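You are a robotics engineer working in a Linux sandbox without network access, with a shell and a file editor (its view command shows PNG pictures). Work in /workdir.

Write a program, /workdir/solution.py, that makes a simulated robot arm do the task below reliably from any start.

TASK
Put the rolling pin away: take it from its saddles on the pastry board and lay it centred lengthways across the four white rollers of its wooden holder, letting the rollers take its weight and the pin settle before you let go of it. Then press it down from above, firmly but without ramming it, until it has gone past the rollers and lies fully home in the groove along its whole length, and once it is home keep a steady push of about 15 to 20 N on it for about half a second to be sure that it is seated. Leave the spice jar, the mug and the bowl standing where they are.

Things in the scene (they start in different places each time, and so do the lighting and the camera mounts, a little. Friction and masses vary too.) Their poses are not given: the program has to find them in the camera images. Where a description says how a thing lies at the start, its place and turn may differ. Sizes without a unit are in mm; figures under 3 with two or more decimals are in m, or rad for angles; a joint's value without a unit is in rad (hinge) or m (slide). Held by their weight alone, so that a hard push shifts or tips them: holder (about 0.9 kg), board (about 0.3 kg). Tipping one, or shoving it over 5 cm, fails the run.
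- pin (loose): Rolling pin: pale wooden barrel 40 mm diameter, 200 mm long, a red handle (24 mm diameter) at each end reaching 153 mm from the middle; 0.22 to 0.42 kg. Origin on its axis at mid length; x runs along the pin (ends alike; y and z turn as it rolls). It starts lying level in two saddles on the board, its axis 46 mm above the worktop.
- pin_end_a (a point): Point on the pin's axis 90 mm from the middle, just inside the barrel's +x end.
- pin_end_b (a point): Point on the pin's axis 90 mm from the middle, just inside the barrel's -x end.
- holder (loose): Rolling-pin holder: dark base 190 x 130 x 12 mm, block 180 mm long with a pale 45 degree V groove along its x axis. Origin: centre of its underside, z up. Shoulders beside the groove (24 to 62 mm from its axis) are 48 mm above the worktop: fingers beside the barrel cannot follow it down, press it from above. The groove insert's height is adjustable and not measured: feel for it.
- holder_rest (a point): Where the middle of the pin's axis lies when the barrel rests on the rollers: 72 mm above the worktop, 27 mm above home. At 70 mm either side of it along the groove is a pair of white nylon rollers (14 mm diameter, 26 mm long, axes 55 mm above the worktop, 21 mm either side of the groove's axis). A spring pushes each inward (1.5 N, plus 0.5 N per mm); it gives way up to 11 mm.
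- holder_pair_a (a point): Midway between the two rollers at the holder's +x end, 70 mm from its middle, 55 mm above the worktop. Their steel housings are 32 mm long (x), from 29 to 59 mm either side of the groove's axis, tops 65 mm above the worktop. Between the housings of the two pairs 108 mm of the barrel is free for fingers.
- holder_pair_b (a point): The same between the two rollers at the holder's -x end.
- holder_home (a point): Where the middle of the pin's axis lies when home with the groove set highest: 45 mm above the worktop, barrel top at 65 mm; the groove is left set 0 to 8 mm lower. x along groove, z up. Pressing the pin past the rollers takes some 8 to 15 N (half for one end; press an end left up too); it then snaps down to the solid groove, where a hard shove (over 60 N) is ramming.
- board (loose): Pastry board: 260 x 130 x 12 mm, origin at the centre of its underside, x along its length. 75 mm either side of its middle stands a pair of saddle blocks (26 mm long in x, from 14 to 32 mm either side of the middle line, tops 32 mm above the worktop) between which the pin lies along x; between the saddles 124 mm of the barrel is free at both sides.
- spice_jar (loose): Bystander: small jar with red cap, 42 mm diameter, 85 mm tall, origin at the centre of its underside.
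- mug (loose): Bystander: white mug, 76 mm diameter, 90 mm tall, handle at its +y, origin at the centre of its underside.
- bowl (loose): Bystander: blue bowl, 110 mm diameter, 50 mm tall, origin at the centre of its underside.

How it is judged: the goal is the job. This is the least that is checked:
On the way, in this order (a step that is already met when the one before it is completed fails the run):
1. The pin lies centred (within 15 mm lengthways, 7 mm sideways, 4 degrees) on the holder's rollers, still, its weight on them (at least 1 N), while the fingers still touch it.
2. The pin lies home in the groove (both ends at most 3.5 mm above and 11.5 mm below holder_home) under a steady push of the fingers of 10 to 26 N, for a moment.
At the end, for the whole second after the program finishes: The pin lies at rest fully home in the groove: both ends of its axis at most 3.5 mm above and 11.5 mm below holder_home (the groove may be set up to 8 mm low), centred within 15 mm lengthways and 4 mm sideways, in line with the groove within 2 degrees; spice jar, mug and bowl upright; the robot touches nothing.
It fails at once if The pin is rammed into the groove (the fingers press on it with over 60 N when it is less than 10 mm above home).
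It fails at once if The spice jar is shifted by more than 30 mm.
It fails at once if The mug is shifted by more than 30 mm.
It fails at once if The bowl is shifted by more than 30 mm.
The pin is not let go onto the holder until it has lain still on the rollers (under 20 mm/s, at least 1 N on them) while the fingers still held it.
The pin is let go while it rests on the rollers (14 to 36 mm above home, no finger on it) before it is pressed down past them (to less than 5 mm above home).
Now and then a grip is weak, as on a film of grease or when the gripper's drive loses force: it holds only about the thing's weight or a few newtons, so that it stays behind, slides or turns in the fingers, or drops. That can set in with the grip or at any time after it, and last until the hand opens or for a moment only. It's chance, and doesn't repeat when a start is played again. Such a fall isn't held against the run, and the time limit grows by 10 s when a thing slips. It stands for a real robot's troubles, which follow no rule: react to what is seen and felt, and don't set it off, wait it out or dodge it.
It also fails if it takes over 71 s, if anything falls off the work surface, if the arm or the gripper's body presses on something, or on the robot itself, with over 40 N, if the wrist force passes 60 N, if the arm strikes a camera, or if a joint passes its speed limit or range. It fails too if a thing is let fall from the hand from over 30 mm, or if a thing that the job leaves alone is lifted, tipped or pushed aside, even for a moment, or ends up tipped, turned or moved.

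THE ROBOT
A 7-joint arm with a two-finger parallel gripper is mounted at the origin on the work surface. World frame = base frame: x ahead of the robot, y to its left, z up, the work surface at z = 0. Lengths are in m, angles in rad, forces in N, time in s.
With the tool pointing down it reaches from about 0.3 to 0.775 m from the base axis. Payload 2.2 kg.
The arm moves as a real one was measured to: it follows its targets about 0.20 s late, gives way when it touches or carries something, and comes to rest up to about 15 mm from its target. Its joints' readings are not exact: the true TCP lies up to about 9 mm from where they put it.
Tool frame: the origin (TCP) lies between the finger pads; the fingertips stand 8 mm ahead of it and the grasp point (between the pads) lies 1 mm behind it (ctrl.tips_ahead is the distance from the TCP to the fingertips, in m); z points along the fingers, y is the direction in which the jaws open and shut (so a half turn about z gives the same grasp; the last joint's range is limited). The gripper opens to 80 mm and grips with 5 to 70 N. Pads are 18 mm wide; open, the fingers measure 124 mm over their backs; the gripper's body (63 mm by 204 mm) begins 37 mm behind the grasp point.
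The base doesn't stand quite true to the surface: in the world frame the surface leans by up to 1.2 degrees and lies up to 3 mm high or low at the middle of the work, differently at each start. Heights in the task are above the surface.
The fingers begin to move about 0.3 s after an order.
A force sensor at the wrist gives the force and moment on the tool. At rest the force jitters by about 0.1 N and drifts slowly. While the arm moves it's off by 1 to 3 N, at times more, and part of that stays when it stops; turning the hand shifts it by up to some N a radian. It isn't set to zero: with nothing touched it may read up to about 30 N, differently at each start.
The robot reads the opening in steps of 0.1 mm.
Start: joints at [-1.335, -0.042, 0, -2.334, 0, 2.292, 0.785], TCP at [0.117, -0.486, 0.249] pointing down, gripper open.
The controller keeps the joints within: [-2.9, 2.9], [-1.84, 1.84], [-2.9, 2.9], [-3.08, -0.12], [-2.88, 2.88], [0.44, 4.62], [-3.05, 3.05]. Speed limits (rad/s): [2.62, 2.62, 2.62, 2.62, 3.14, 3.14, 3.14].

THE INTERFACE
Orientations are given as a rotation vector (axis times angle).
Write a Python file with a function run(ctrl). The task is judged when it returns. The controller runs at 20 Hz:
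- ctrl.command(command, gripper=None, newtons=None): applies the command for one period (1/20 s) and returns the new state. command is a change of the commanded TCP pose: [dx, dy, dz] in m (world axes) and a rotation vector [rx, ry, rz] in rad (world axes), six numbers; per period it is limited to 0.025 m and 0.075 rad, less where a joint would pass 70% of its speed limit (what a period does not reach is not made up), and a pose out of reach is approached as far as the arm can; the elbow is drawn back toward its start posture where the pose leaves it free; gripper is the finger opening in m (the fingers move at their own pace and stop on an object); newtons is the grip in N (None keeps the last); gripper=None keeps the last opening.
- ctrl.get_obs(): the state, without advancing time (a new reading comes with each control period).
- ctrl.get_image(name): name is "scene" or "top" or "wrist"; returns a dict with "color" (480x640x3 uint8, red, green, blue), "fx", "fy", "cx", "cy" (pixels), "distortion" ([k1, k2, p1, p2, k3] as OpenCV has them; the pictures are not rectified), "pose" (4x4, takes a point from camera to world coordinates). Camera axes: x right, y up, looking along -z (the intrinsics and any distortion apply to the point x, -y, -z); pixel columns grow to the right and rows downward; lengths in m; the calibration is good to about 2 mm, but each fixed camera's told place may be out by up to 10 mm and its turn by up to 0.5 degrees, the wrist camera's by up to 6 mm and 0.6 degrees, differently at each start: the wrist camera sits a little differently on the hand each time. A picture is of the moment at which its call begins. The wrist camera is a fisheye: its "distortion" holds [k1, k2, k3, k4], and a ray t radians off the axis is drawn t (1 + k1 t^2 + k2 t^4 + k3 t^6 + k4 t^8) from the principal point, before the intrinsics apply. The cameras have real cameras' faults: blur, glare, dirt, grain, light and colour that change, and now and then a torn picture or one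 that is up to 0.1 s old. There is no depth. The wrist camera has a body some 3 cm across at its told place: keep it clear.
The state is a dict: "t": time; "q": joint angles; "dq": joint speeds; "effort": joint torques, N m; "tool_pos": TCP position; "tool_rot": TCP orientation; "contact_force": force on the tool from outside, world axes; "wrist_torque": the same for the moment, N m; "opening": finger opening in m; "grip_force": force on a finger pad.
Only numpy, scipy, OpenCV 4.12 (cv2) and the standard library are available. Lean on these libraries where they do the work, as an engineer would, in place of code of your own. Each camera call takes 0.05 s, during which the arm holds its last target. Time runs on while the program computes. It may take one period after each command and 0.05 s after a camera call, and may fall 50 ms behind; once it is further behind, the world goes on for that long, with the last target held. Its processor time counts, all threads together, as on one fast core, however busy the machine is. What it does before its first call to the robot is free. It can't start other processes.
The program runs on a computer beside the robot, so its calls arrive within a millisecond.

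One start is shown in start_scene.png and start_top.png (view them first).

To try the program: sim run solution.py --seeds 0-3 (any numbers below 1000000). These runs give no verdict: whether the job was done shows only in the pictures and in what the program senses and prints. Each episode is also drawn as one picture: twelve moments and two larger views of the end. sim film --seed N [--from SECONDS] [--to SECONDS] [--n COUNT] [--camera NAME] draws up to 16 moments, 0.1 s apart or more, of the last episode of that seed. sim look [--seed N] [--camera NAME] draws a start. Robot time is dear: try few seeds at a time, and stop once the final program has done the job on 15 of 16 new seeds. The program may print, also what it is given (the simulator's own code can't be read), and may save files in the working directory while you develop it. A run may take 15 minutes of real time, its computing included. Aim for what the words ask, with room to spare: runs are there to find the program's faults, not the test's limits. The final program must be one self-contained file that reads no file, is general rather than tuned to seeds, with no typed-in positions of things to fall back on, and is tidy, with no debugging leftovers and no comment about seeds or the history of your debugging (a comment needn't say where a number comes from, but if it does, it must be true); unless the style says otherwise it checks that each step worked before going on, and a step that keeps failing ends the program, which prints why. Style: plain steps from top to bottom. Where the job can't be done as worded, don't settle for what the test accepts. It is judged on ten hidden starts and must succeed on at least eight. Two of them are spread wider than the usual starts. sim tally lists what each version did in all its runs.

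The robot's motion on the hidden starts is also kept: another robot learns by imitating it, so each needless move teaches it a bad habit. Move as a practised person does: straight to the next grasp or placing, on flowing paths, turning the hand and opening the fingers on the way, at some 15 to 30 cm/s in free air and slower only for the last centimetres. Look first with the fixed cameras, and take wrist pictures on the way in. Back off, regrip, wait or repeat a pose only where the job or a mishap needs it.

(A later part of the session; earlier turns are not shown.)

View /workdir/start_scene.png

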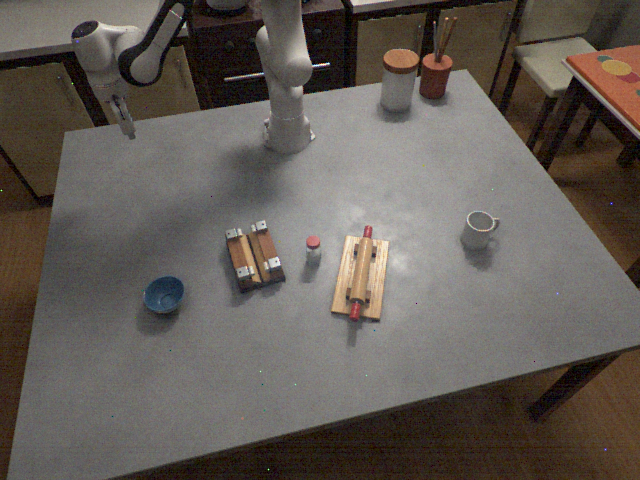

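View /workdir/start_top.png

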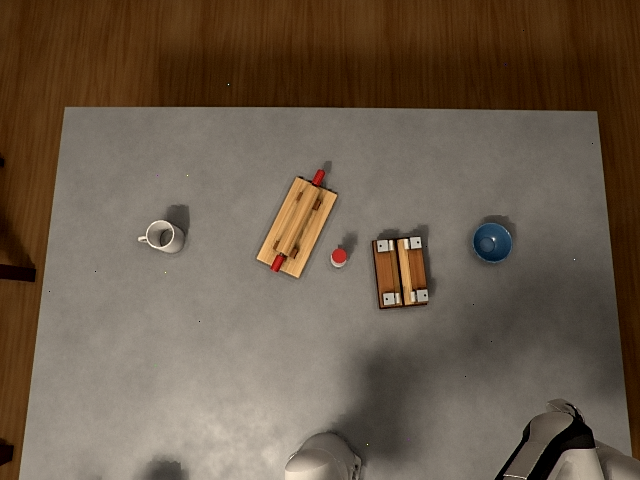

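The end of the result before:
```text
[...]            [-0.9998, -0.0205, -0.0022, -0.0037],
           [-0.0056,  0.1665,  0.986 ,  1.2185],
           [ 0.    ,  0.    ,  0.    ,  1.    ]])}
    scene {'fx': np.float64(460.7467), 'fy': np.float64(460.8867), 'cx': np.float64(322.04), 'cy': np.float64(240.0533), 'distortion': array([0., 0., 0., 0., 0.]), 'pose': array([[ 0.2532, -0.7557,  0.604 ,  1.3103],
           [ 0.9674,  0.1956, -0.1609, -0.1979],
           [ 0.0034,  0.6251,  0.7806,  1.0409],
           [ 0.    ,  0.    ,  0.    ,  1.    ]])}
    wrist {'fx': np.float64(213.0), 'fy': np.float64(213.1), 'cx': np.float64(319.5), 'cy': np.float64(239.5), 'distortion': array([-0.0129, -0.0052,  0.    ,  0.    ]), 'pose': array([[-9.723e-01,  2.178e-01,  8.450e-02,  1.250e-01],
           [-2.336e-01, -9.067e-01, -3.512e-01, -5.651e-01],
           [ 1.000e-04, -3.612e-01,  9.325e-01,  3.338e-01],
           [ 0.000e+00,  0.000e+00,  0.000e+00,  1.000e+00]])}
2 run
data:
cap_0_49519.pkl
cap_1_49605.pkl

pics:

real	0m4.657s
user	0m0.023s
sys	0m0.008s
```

```bash
cd /workdir; sed -i '/print/d; /for n in (.top.,.scene.,.wrist.):$/{x;s/^/x/;/xx/{x;d};x}' dev/cap.py; cat dev/cap.py; sim run dev/cap.py --seeds 2-11 | grep -v peaks; ls -t data pics
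```

```text
import numpy as np, pickle, os, time
def run(ctrl):
    o=ctrl.get_obs()
    d={'obs':o}
    for n in ('top','scene','wrist'):
        d[n]=[ctrl.get_image(n) for _ in range(2)]
    i=len([f for f in os.listdir('/workdir/data') if f.startswith('cap')])
    pickle.dump(d,open('/workdir/data/cap_%d_%d.pkl'%(i,int(time.time()*1000)%100000),'wb'))
seed 2: ran (1.6 s)
seed 3: ran (1.6 s)
seed 4: ran (1.6 s)
seed 5: ran (1.6 s)
seed 6: ran (1.6 s)
seed 7: ran (1.6 s)
seed 8: ran (1.6 s)
seed 9: ran (1.6 s)
seed 10: ran (1.6 s)
seed 11: ran (1.6 s)
10 run
data:
cap_11_71172.pkl
cap_10_71016.pkl
cap_9_67022.pkl
cap_8_66854.pkl
cap_7_66464.pkl
cap_6_66418.pkl
cap_4_60942.pkl
cap_5_60942.pkl
cap_3_60800.pkl
cap_2_60629.pkl
cap_1_49605.pkl
cap_0_49519.pkl

pics:
```

```bash
cd /workdir; cat > dev/mont.py <<'E'
import pickle,glob,cv2,numpy as np
fs=sorted(glob.glob('data/cap_*'),key=lambda f:int(f.split('_')[1]))
D=[pickle.load(open(f,'rb')) for f in fs]
for n in ('top','scene'):
    ims=[d[n][0]['color'][:,:,::-1] for d in D]
    cv2.imwrite(f'data/m_{n}.png',np.vstack([np.hstack(ims[i:i+3]) for i in range(0,12,3)]))
cv2.imwrite('data/m_wrist.png',np.hstack([d['wrist'][0]['color'][:,:,::-1] for d in D[:2]]))
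E
python3 dev/mont.py
```

View /workdir/data/m_top.png

View /workdir/data/m_scene.png

View /workdir/data/m_wrist.png

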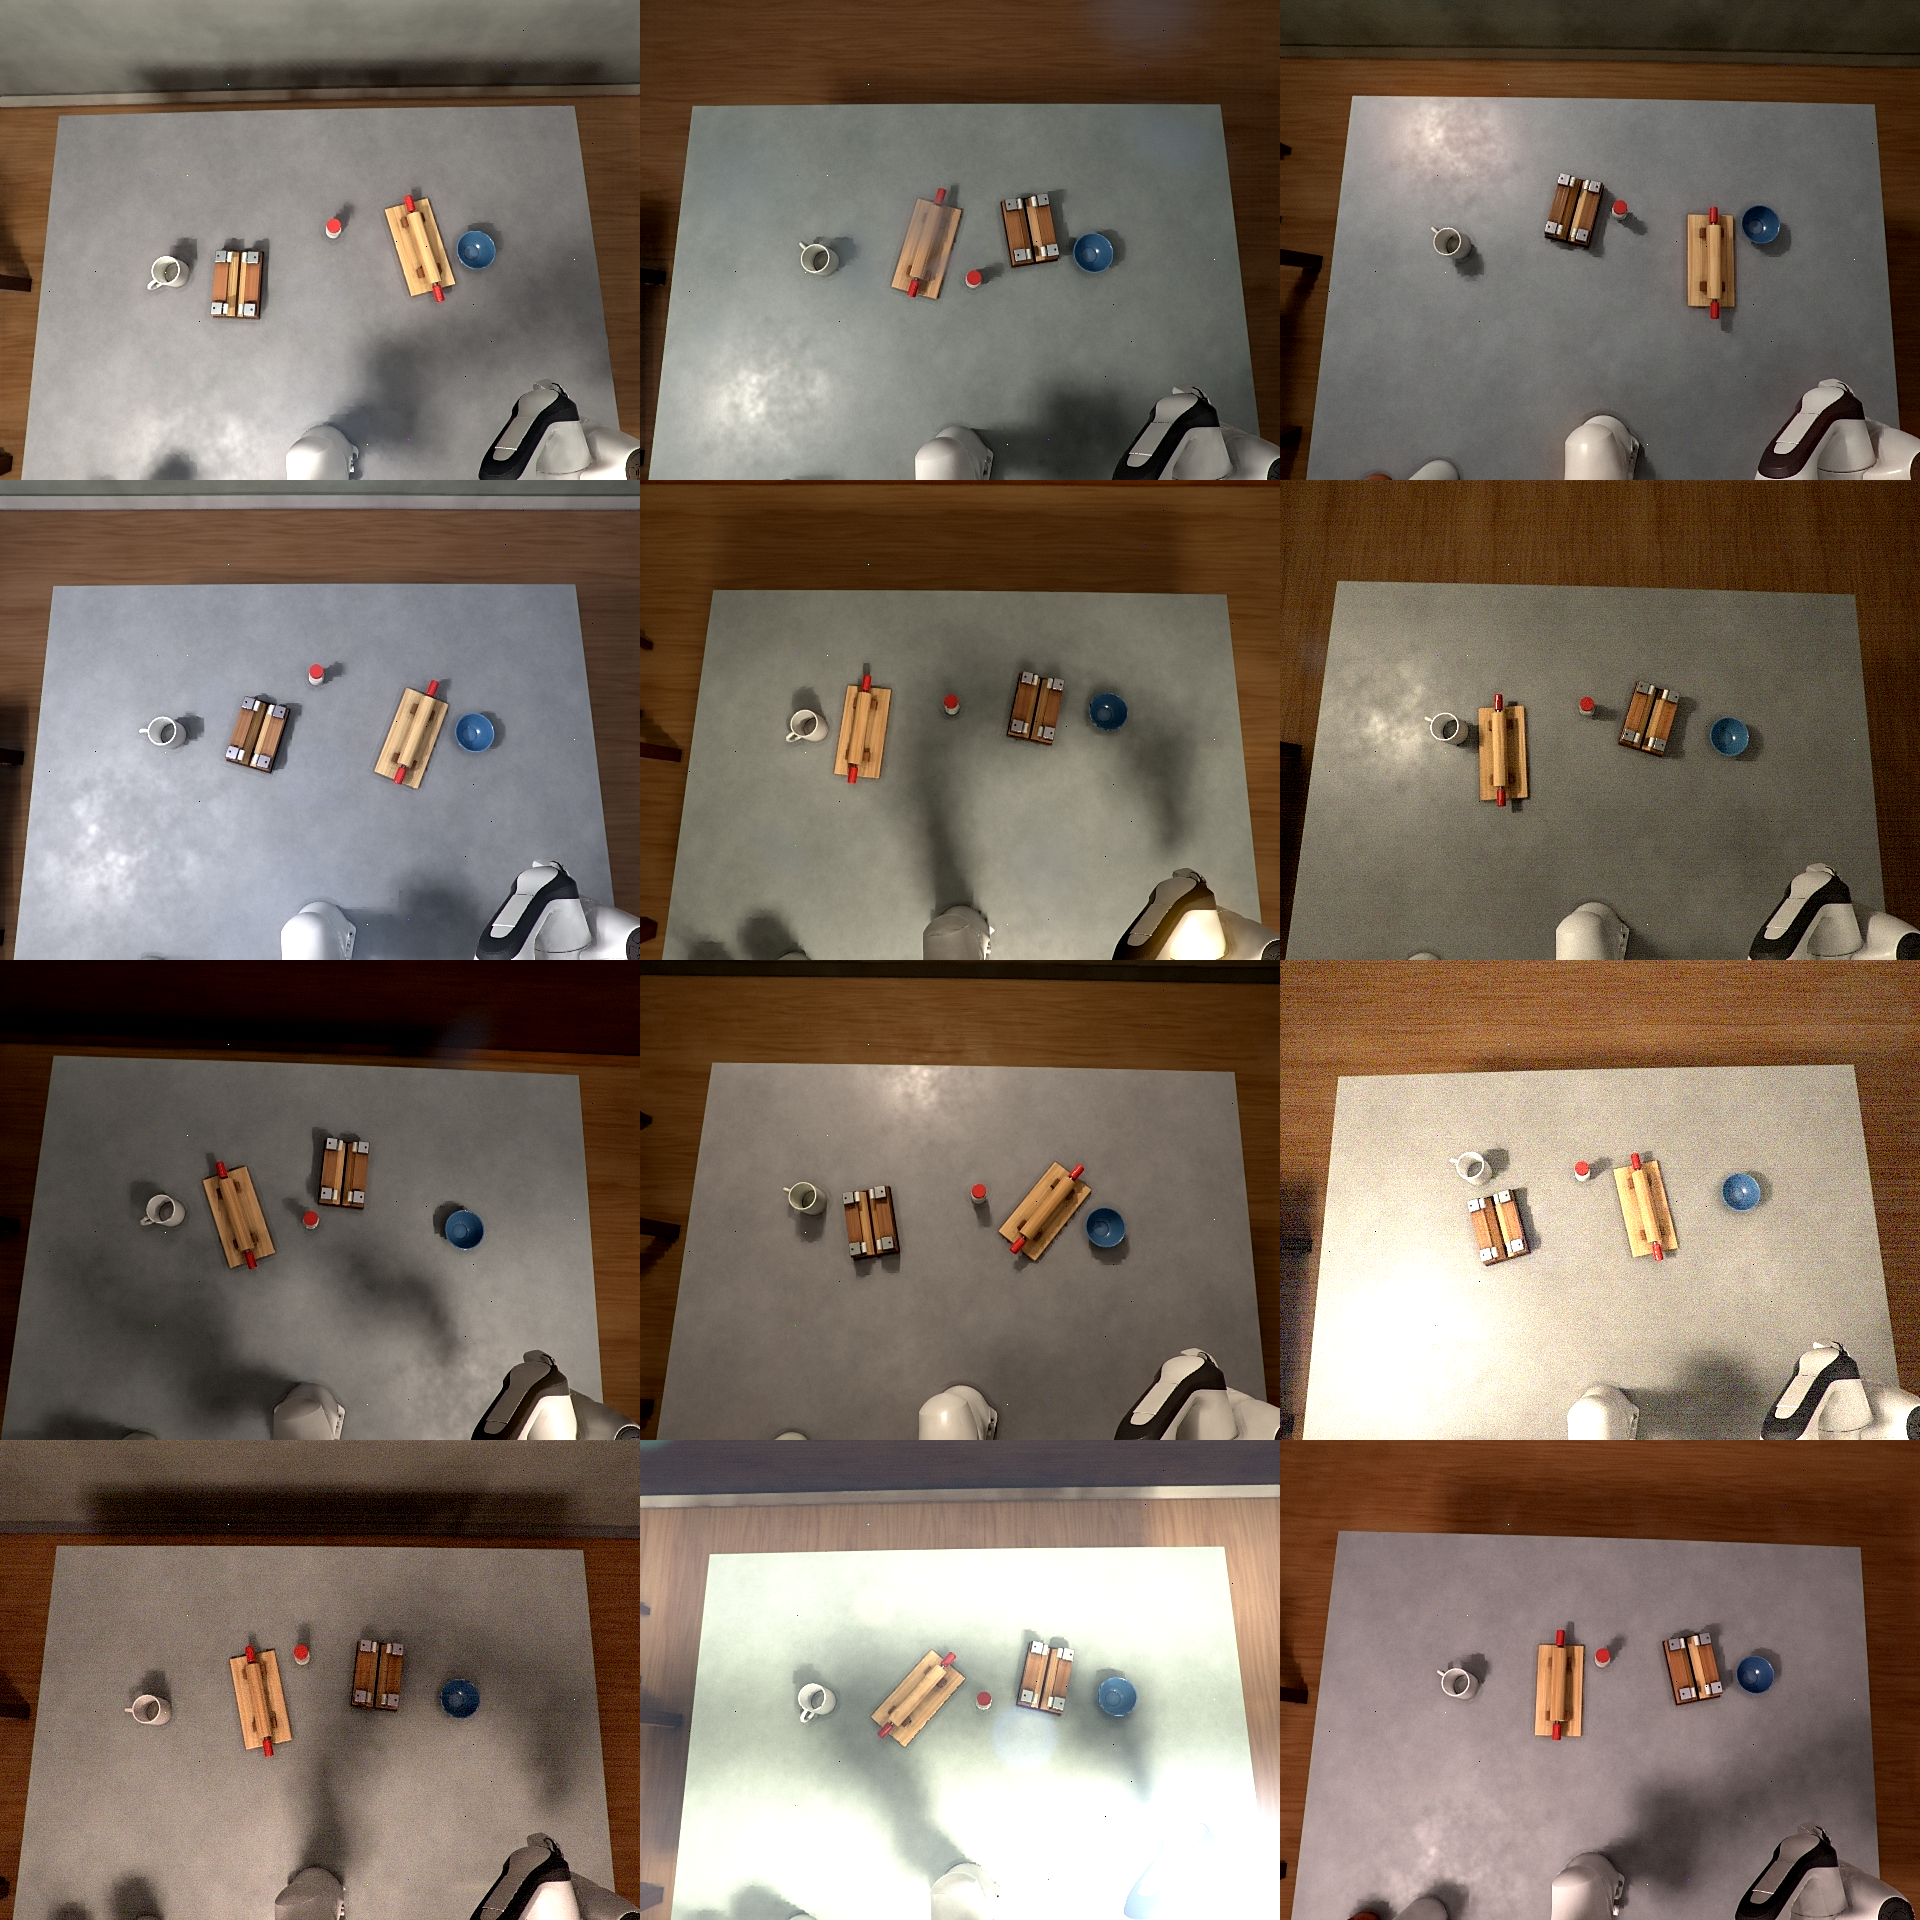

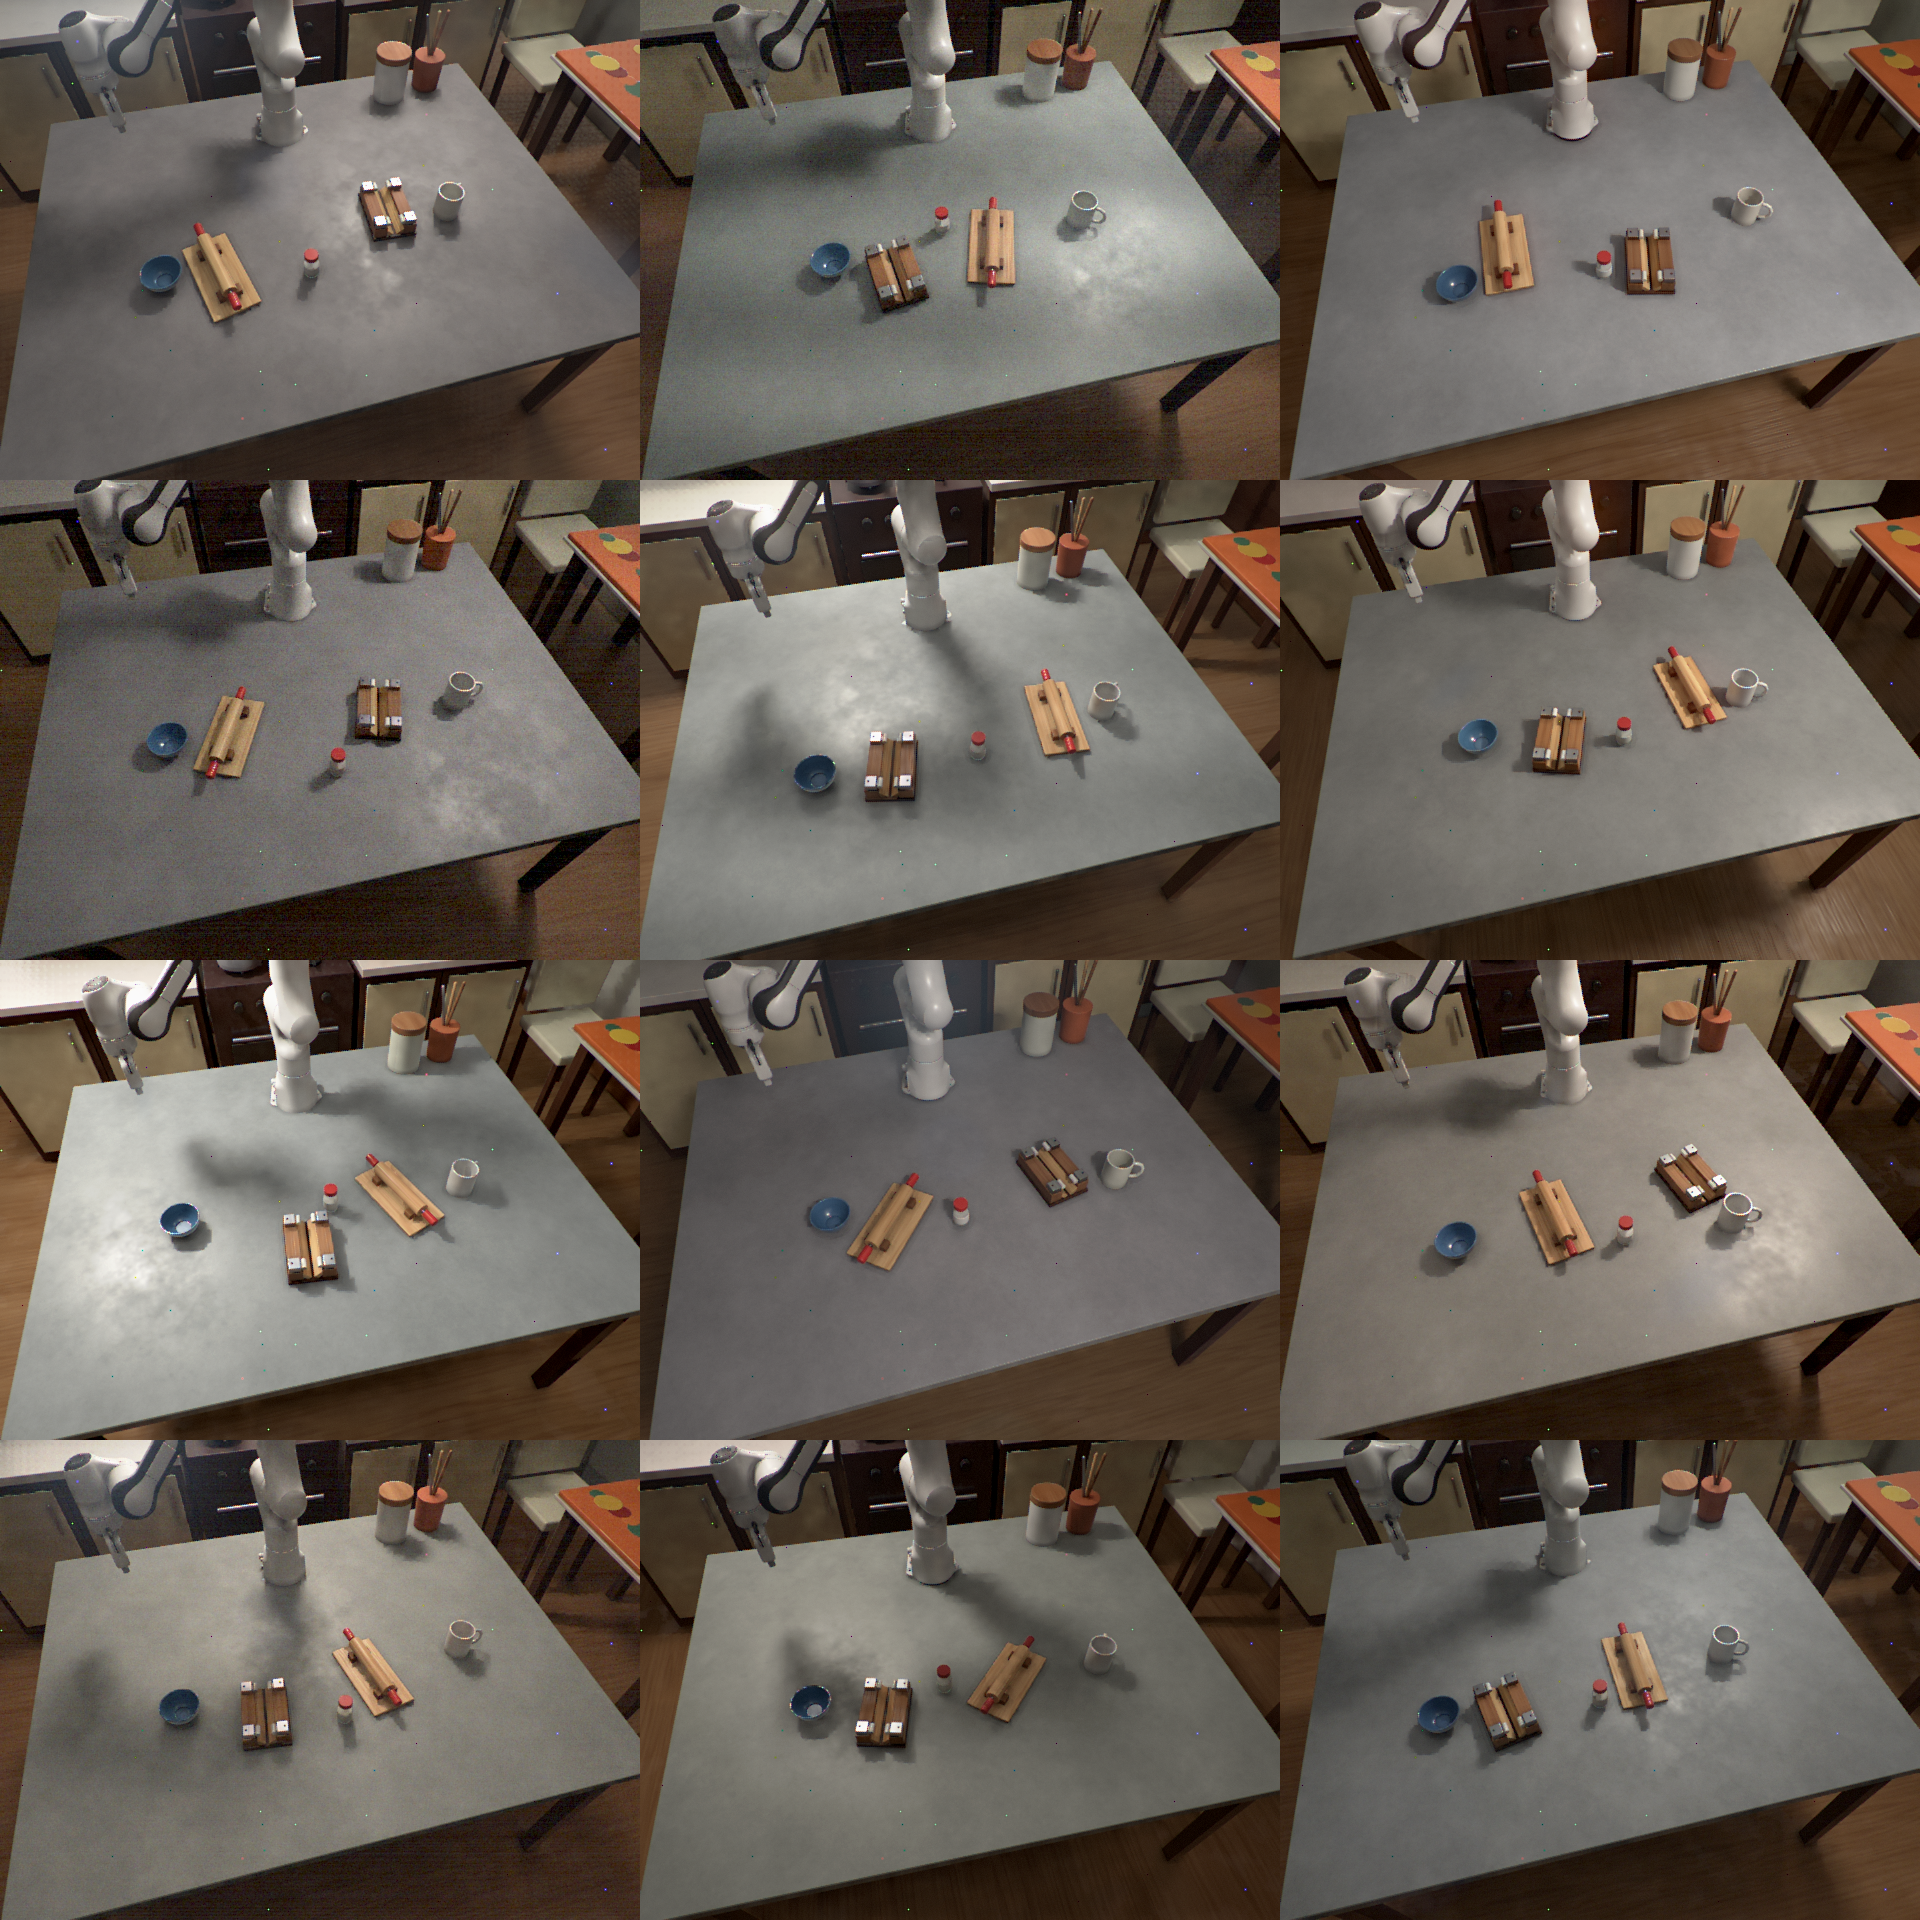

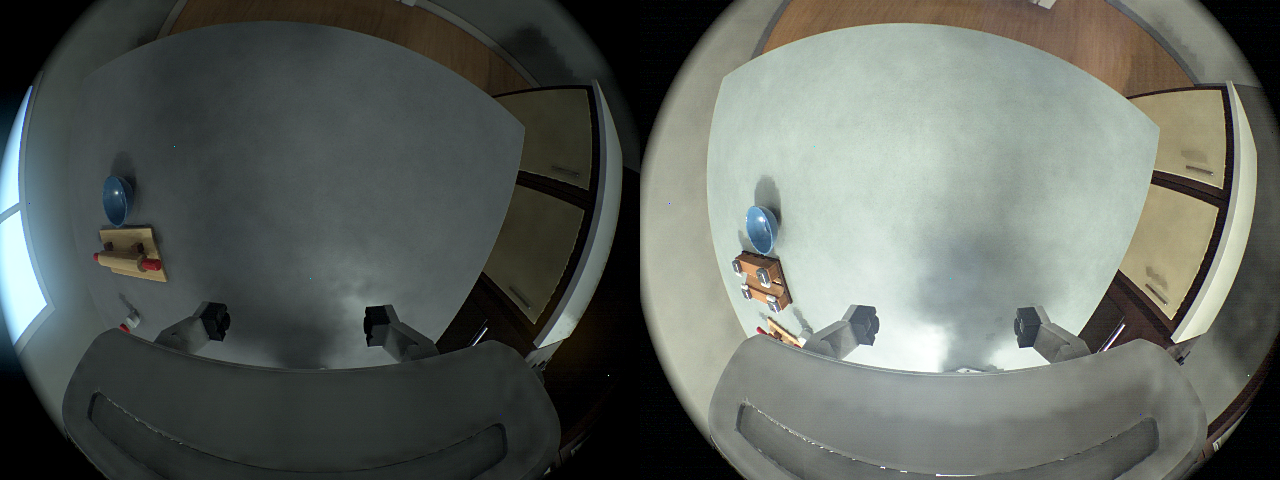

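```bash
cd /workdir; cat > dev/geo.py <<'E'
import numpy as np, cv2
from scipy.spatial.transform import Rotation as Rot
class View:
    def __init__(s,im,fisheye=False):
        s.rgb=im['color']; s.K=np.array([[im['fx'],0,im['cx']],[0,im['fy'],im['cy']],[0,0,1.]]); s.D=np.array(im['distortion'],float)
        s.T=np.array(im['pose'])@np.diag([1,-1,-1,1.]); s.fish=fisheye
    def project(s,P):
        P=np.asarray(P,float); c=(P.reshape(-1,3)-s.T[:3,3])@s.T[:3,:3]
        f=cv2.fisheye.projectPoints if s.fish else cv2.projectPoints
        return f(c[:,None],np.zeros(3),np.zeros(3),s.K,s.D)[0].reshape(P.shape[:-1]+(2,))
    def rays(s,uv):
        uv=np.asarray(uv,float).reshape(-1,1,2)
        f=cv2.fisheye.undistortPoints if s.fish else cv2.undistortPoints
        n=f(uv,s.K,s.D).reshape(-1,2)
        return np.c_[n,np.ones(len(n))]@s.T[:3,:3].T
    def on_plane(s,uv,z):
        r=s.rays(uv); o=s.T[:3,3]
        return o+r*((z-o[2])/r[:,2])[:,None]
    def ortho(s,xs,ys,z):
        X,Y=np.meshgrid(xs,ys,indexing='ij'); uv=s.project(np.dstack([X,Y,np.full_like(X,z)])).astype(np.float32)
        return cv2.remap(s.rgb,uv[...,0],uv[...,1],cv2.INTER_LINEAR)
E
cat > dev/o.py <<'E'
import pickle,glob,sys; sys.path.insert(0,'dev')
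from geo import *
fs=sorted(glob.glob('data/cap_*'),key=lambda f:int(f.split('_')[1]))
D=[pickle.load(open(f,'rb')) for f in fs]
xs=np.arange(.8,.25,-.0012); ys=np.arange(.45,-.45,-.0012)
cv2.imwrite('data/o.png',np.vstack([np.hstack([View(D[i][n][0]).ortho(xs,ys,.055) for n in('top','scene')]) for i in (0,5,8,10)])[:,:,::-1])
o=D[0]['obs'];T=np.eye(4);T[:3,:3]=Rot.from_rotvec(o['tool_rot']).as_matrix();T[:3,3]=o['tool_pos']
for d in D[:3]:
    o=d['obs'];T=np.eye(4);T[:3,:3]=Rot.from_rotvec(o['tool_rot']).as_matrix();T[:3,3]=o['tool_pos']
    print(np.round(np.linalg.inv(T)@d['wrist'][0]['pose'],4))
print(T)
ims=[cv2.resize(d['wrist'][0]['color'][280:380,130:470],None,fx=2.5,fy=2.5,interpolation=cv2.INTER_CUBIC) for d in D]
cv2.imwrite('data/f.png',np.vstack([np.hstack(ims[i:i+2]) for i in range(0,12,2)])[:,:,::-1])
E
python3 dev/o.py
```

View /workdir/data/o.png

View /workdir/data/f.png

```text
[[-1.000e-04  9.322e-01  3.619e-01  7.850e-02]
 [ 1.000e+00  1.000e-04 -0.000e+00  1.050e-02]
 [-1.000e-04  3.619e-01 -9.322e-01 -8.410e-02]
 [ 0.000e+00  0.000e+00  0.000e+00  1.000e+00]]
[[-1.000e-04  9.322e-01  3.619e-01  7.850e-02]
 [ 1.000e+00  1.000e-04 -0.000e+00  1.050e-02]
 [-1.000e-04  3.619e-01 -9.322e-01 -8.410e-02]
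 [ 0.000e+00  0.000e+00  0.000e+00  1.000e+00]]
[[-1.000e-04  9.322e-01  3.619e-01  7.850e-02]
 [ 1.000e+00  1.000e-04 -0.000e+00  1.050e-02]
 [-1.000e-04  3.619e-01 -9.322e-01 -8.410e-02]
 [ 0.000e+00  0.000e+00  0.000e+00  1.000e+00]]
[[ 2.34076283e-01 -9.72218223e-01  1.44255926e-04  1.17074796e-01]
 [-9.72217979e-01 -2.34076326e-01 -6.89589710e-04 -4.86252974e-01]
 [ 7.04198580e-04  2.11683913e-05 -9.99999752e-01  2.49616619e-01]
 [ 0.00000000e+00  0.00000000e+00  0.00000000e+00  1.00000000e+00]]
```

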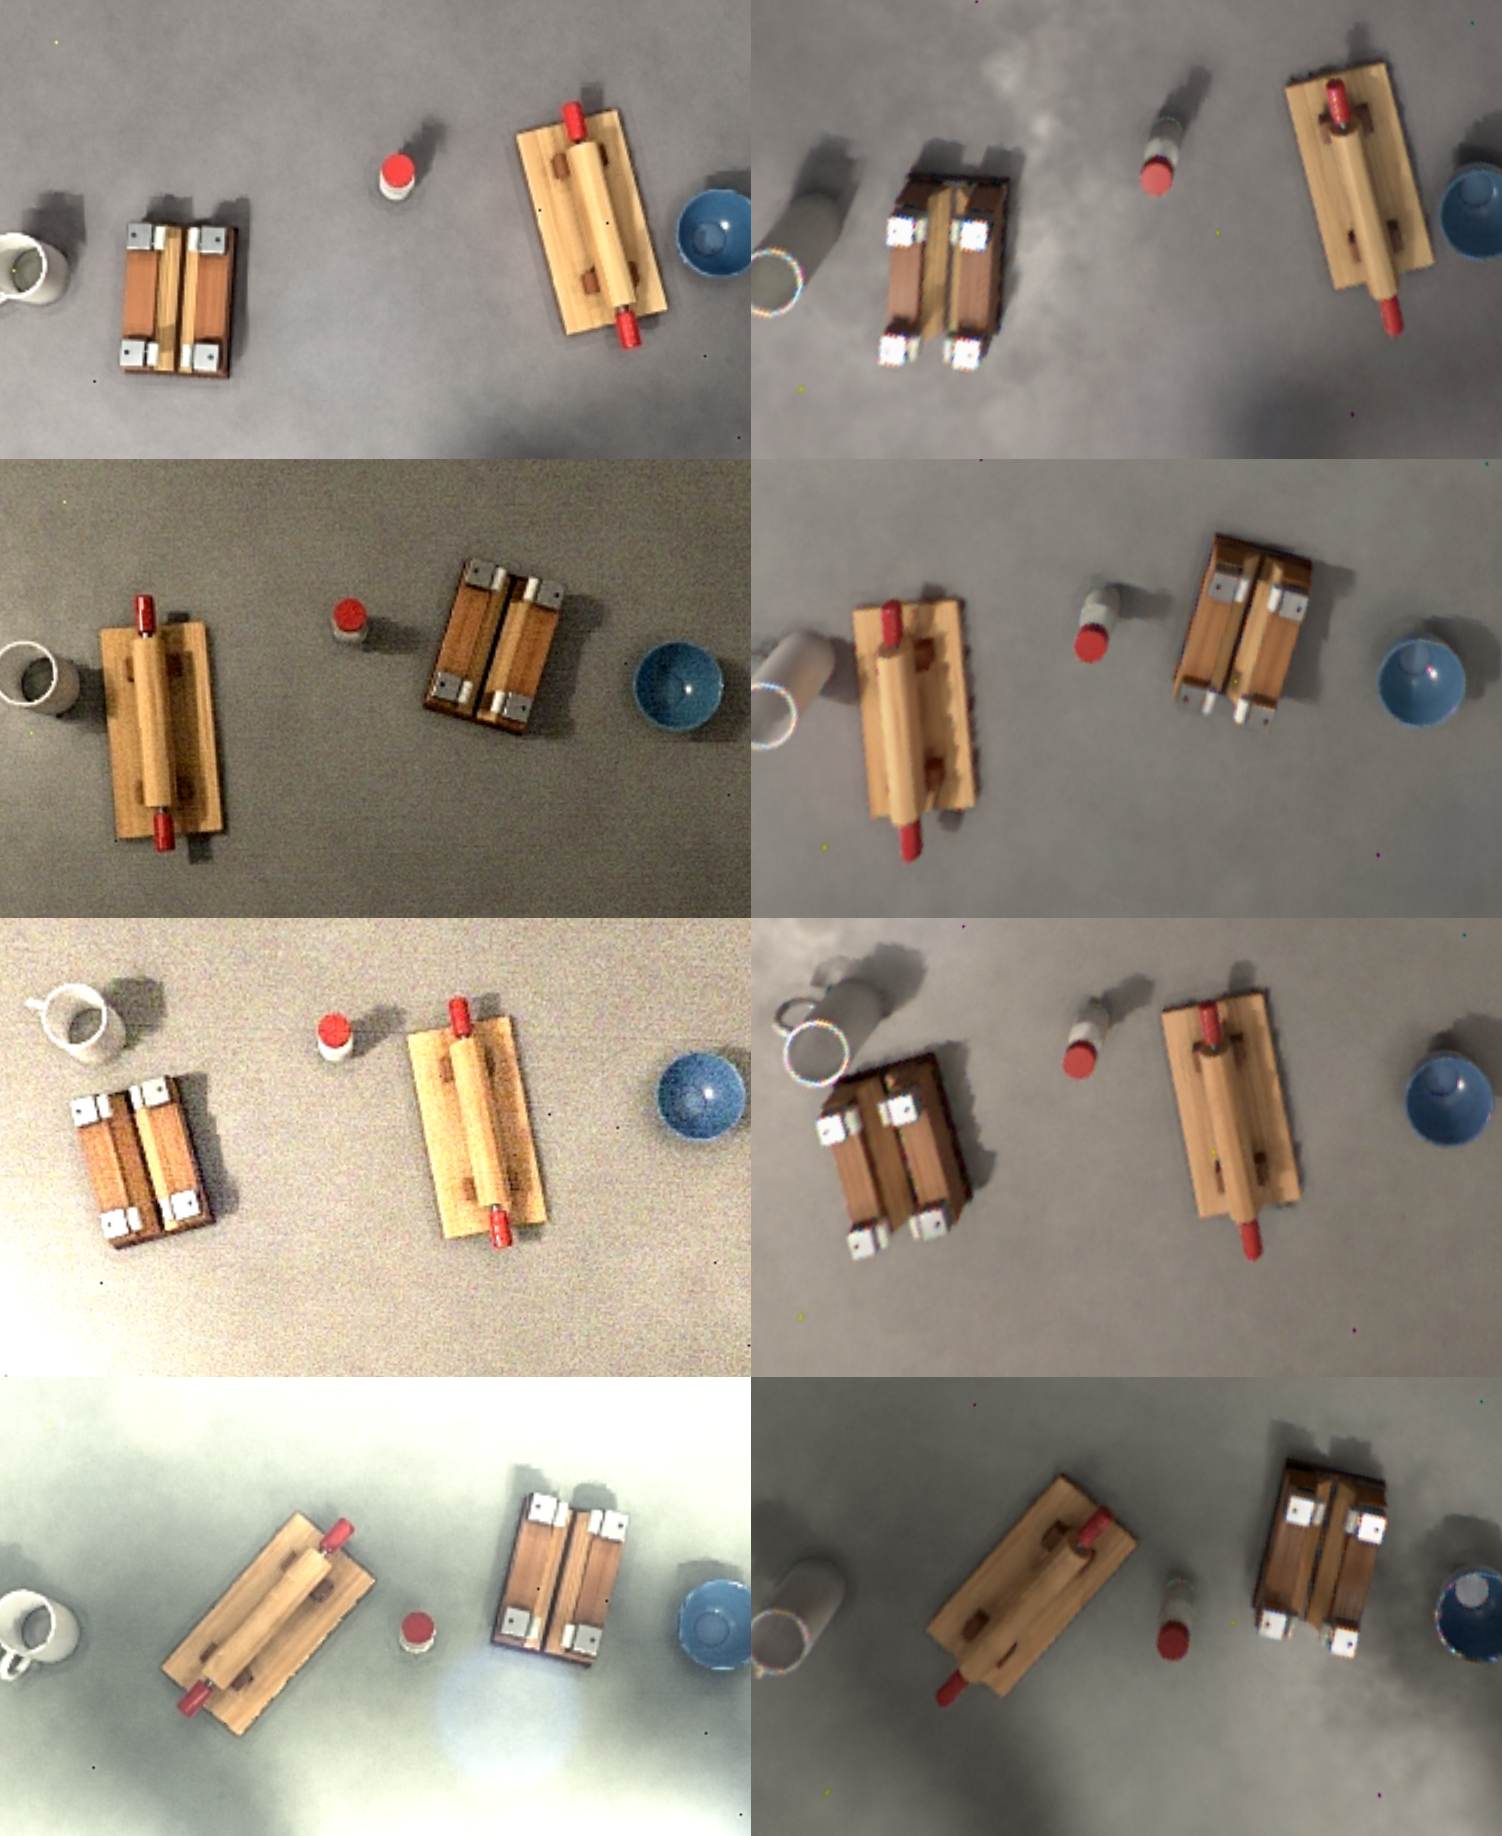

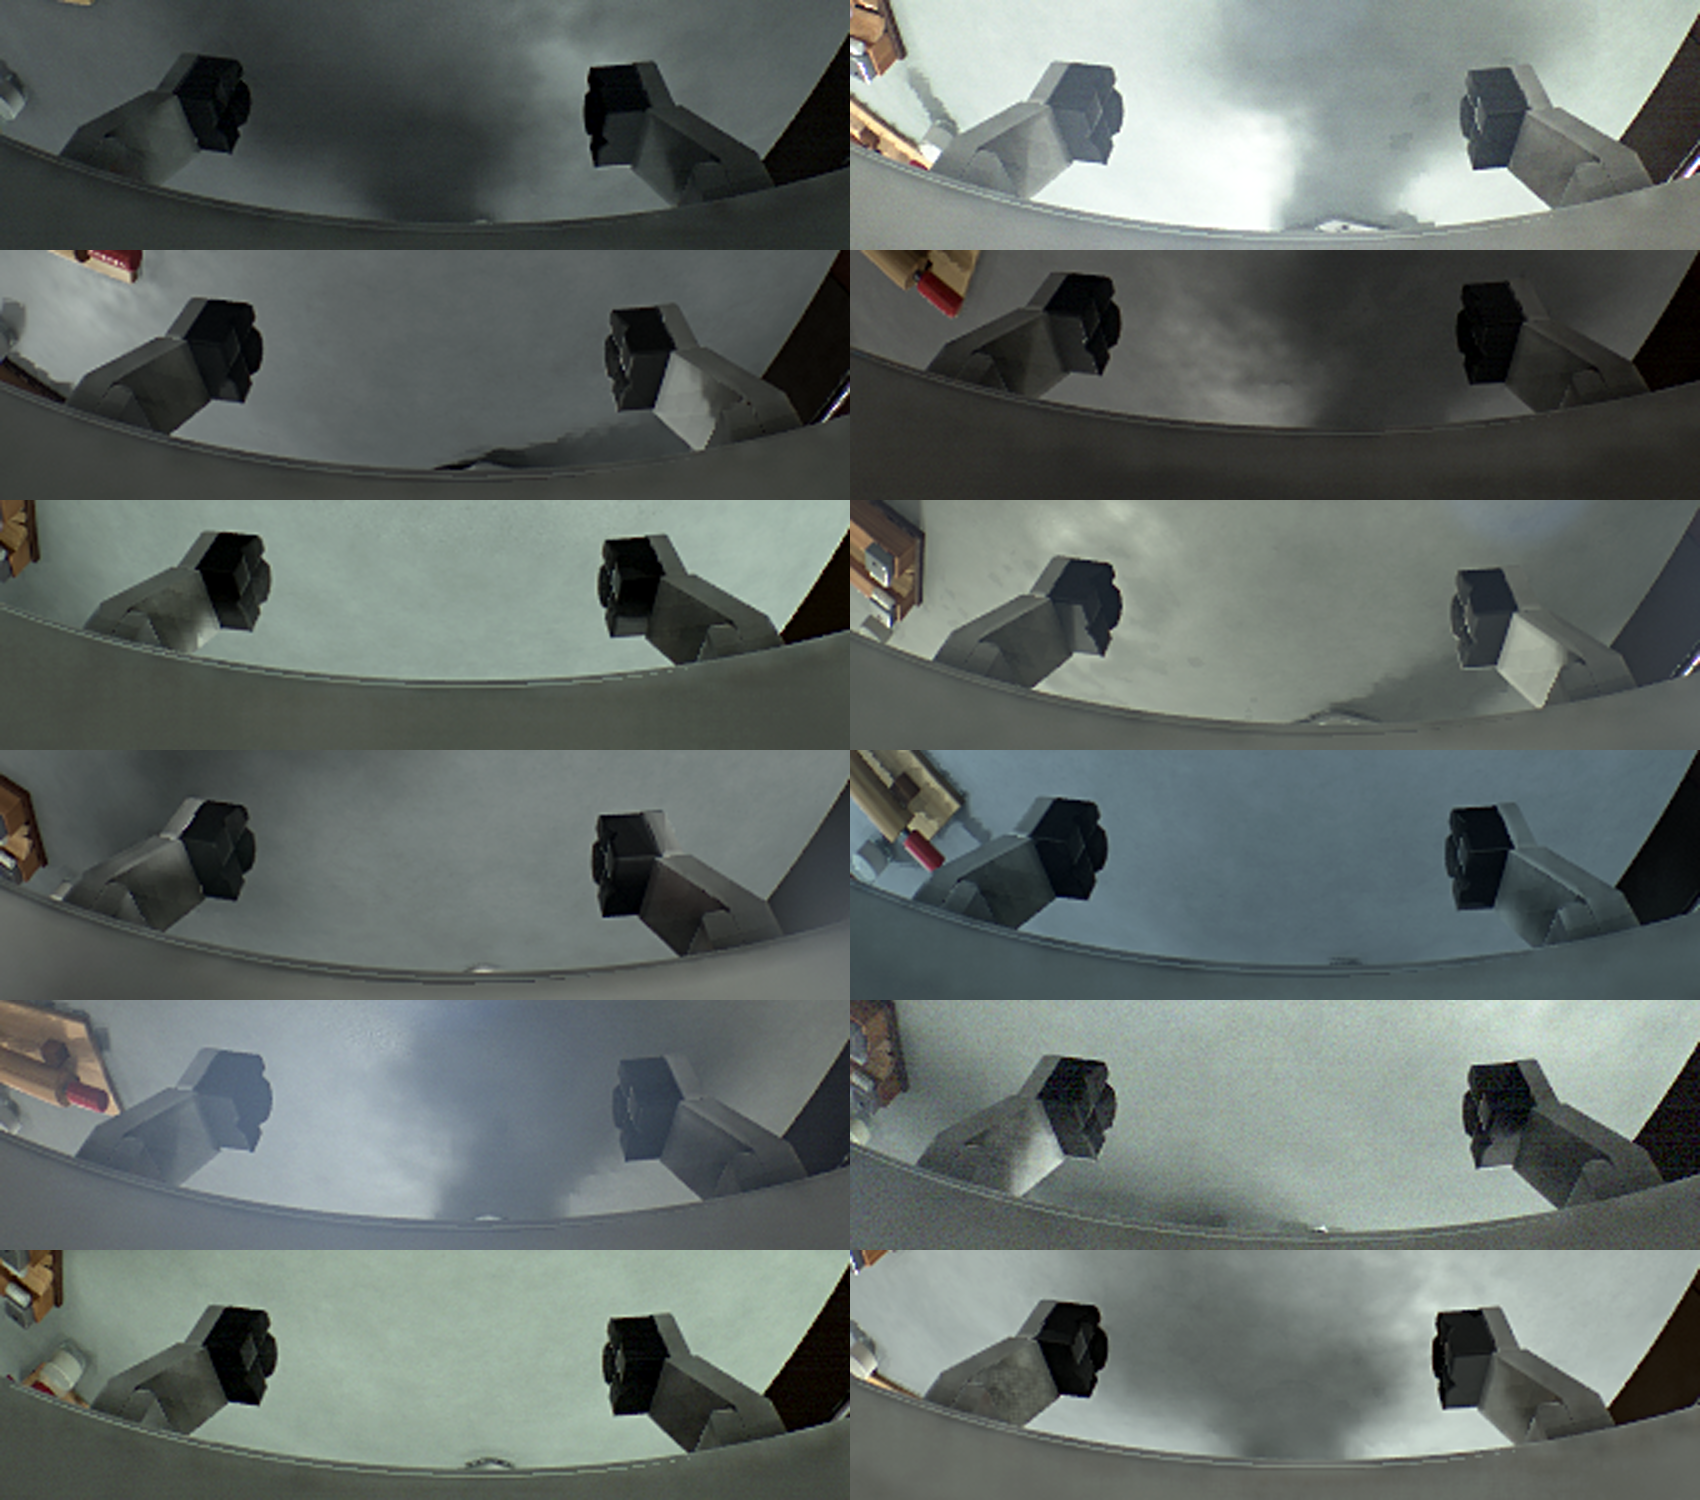

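```bash
cd /workdir; cat > dev/o2.py <<'E'
import pickle,glob,sys; sys.path.insert(0,'dev')
from geo import *
fs=sorted(glob.glob('data/cap_*'),key=lambda f:int(f.split('_')[1]))
D=[pickle.load(open(f,'rb')) for f in fs]
xs=np.arange(.85,.2,-.0025); ys=np.arange(.6,-.6,-.0025)
rows=[]
for i in (0,1,5,8,9,10):
  r=[]
  for n in('top','scene'):
    o=cv2.GaussianBlur(View(D[i][n][0]).ortho(xs,ys,.055).astype(np.float32),(0,0),1)
    L=np.log(o+8)
    w=L[...,0]-L[...,2]; red=L[...,0]-L[...,1]
    w-=np.median(w); red-=np.median(red)
    rr=2*red-w
    r+= [w*255, rr*255]
  rows.append(np.hstack(r))
cv2.imwrite('data/o.png',np.clip(np.vstack(rows)+50,0,255))
E
python3 dev/o2.py
```

View /workdir/data/o.png

```text
[ WARN:0@0.753] global loadsave.cpp:1063 imwrite_ Unsupported depth image for selected encoder is fallbacked to CV_8U.
```

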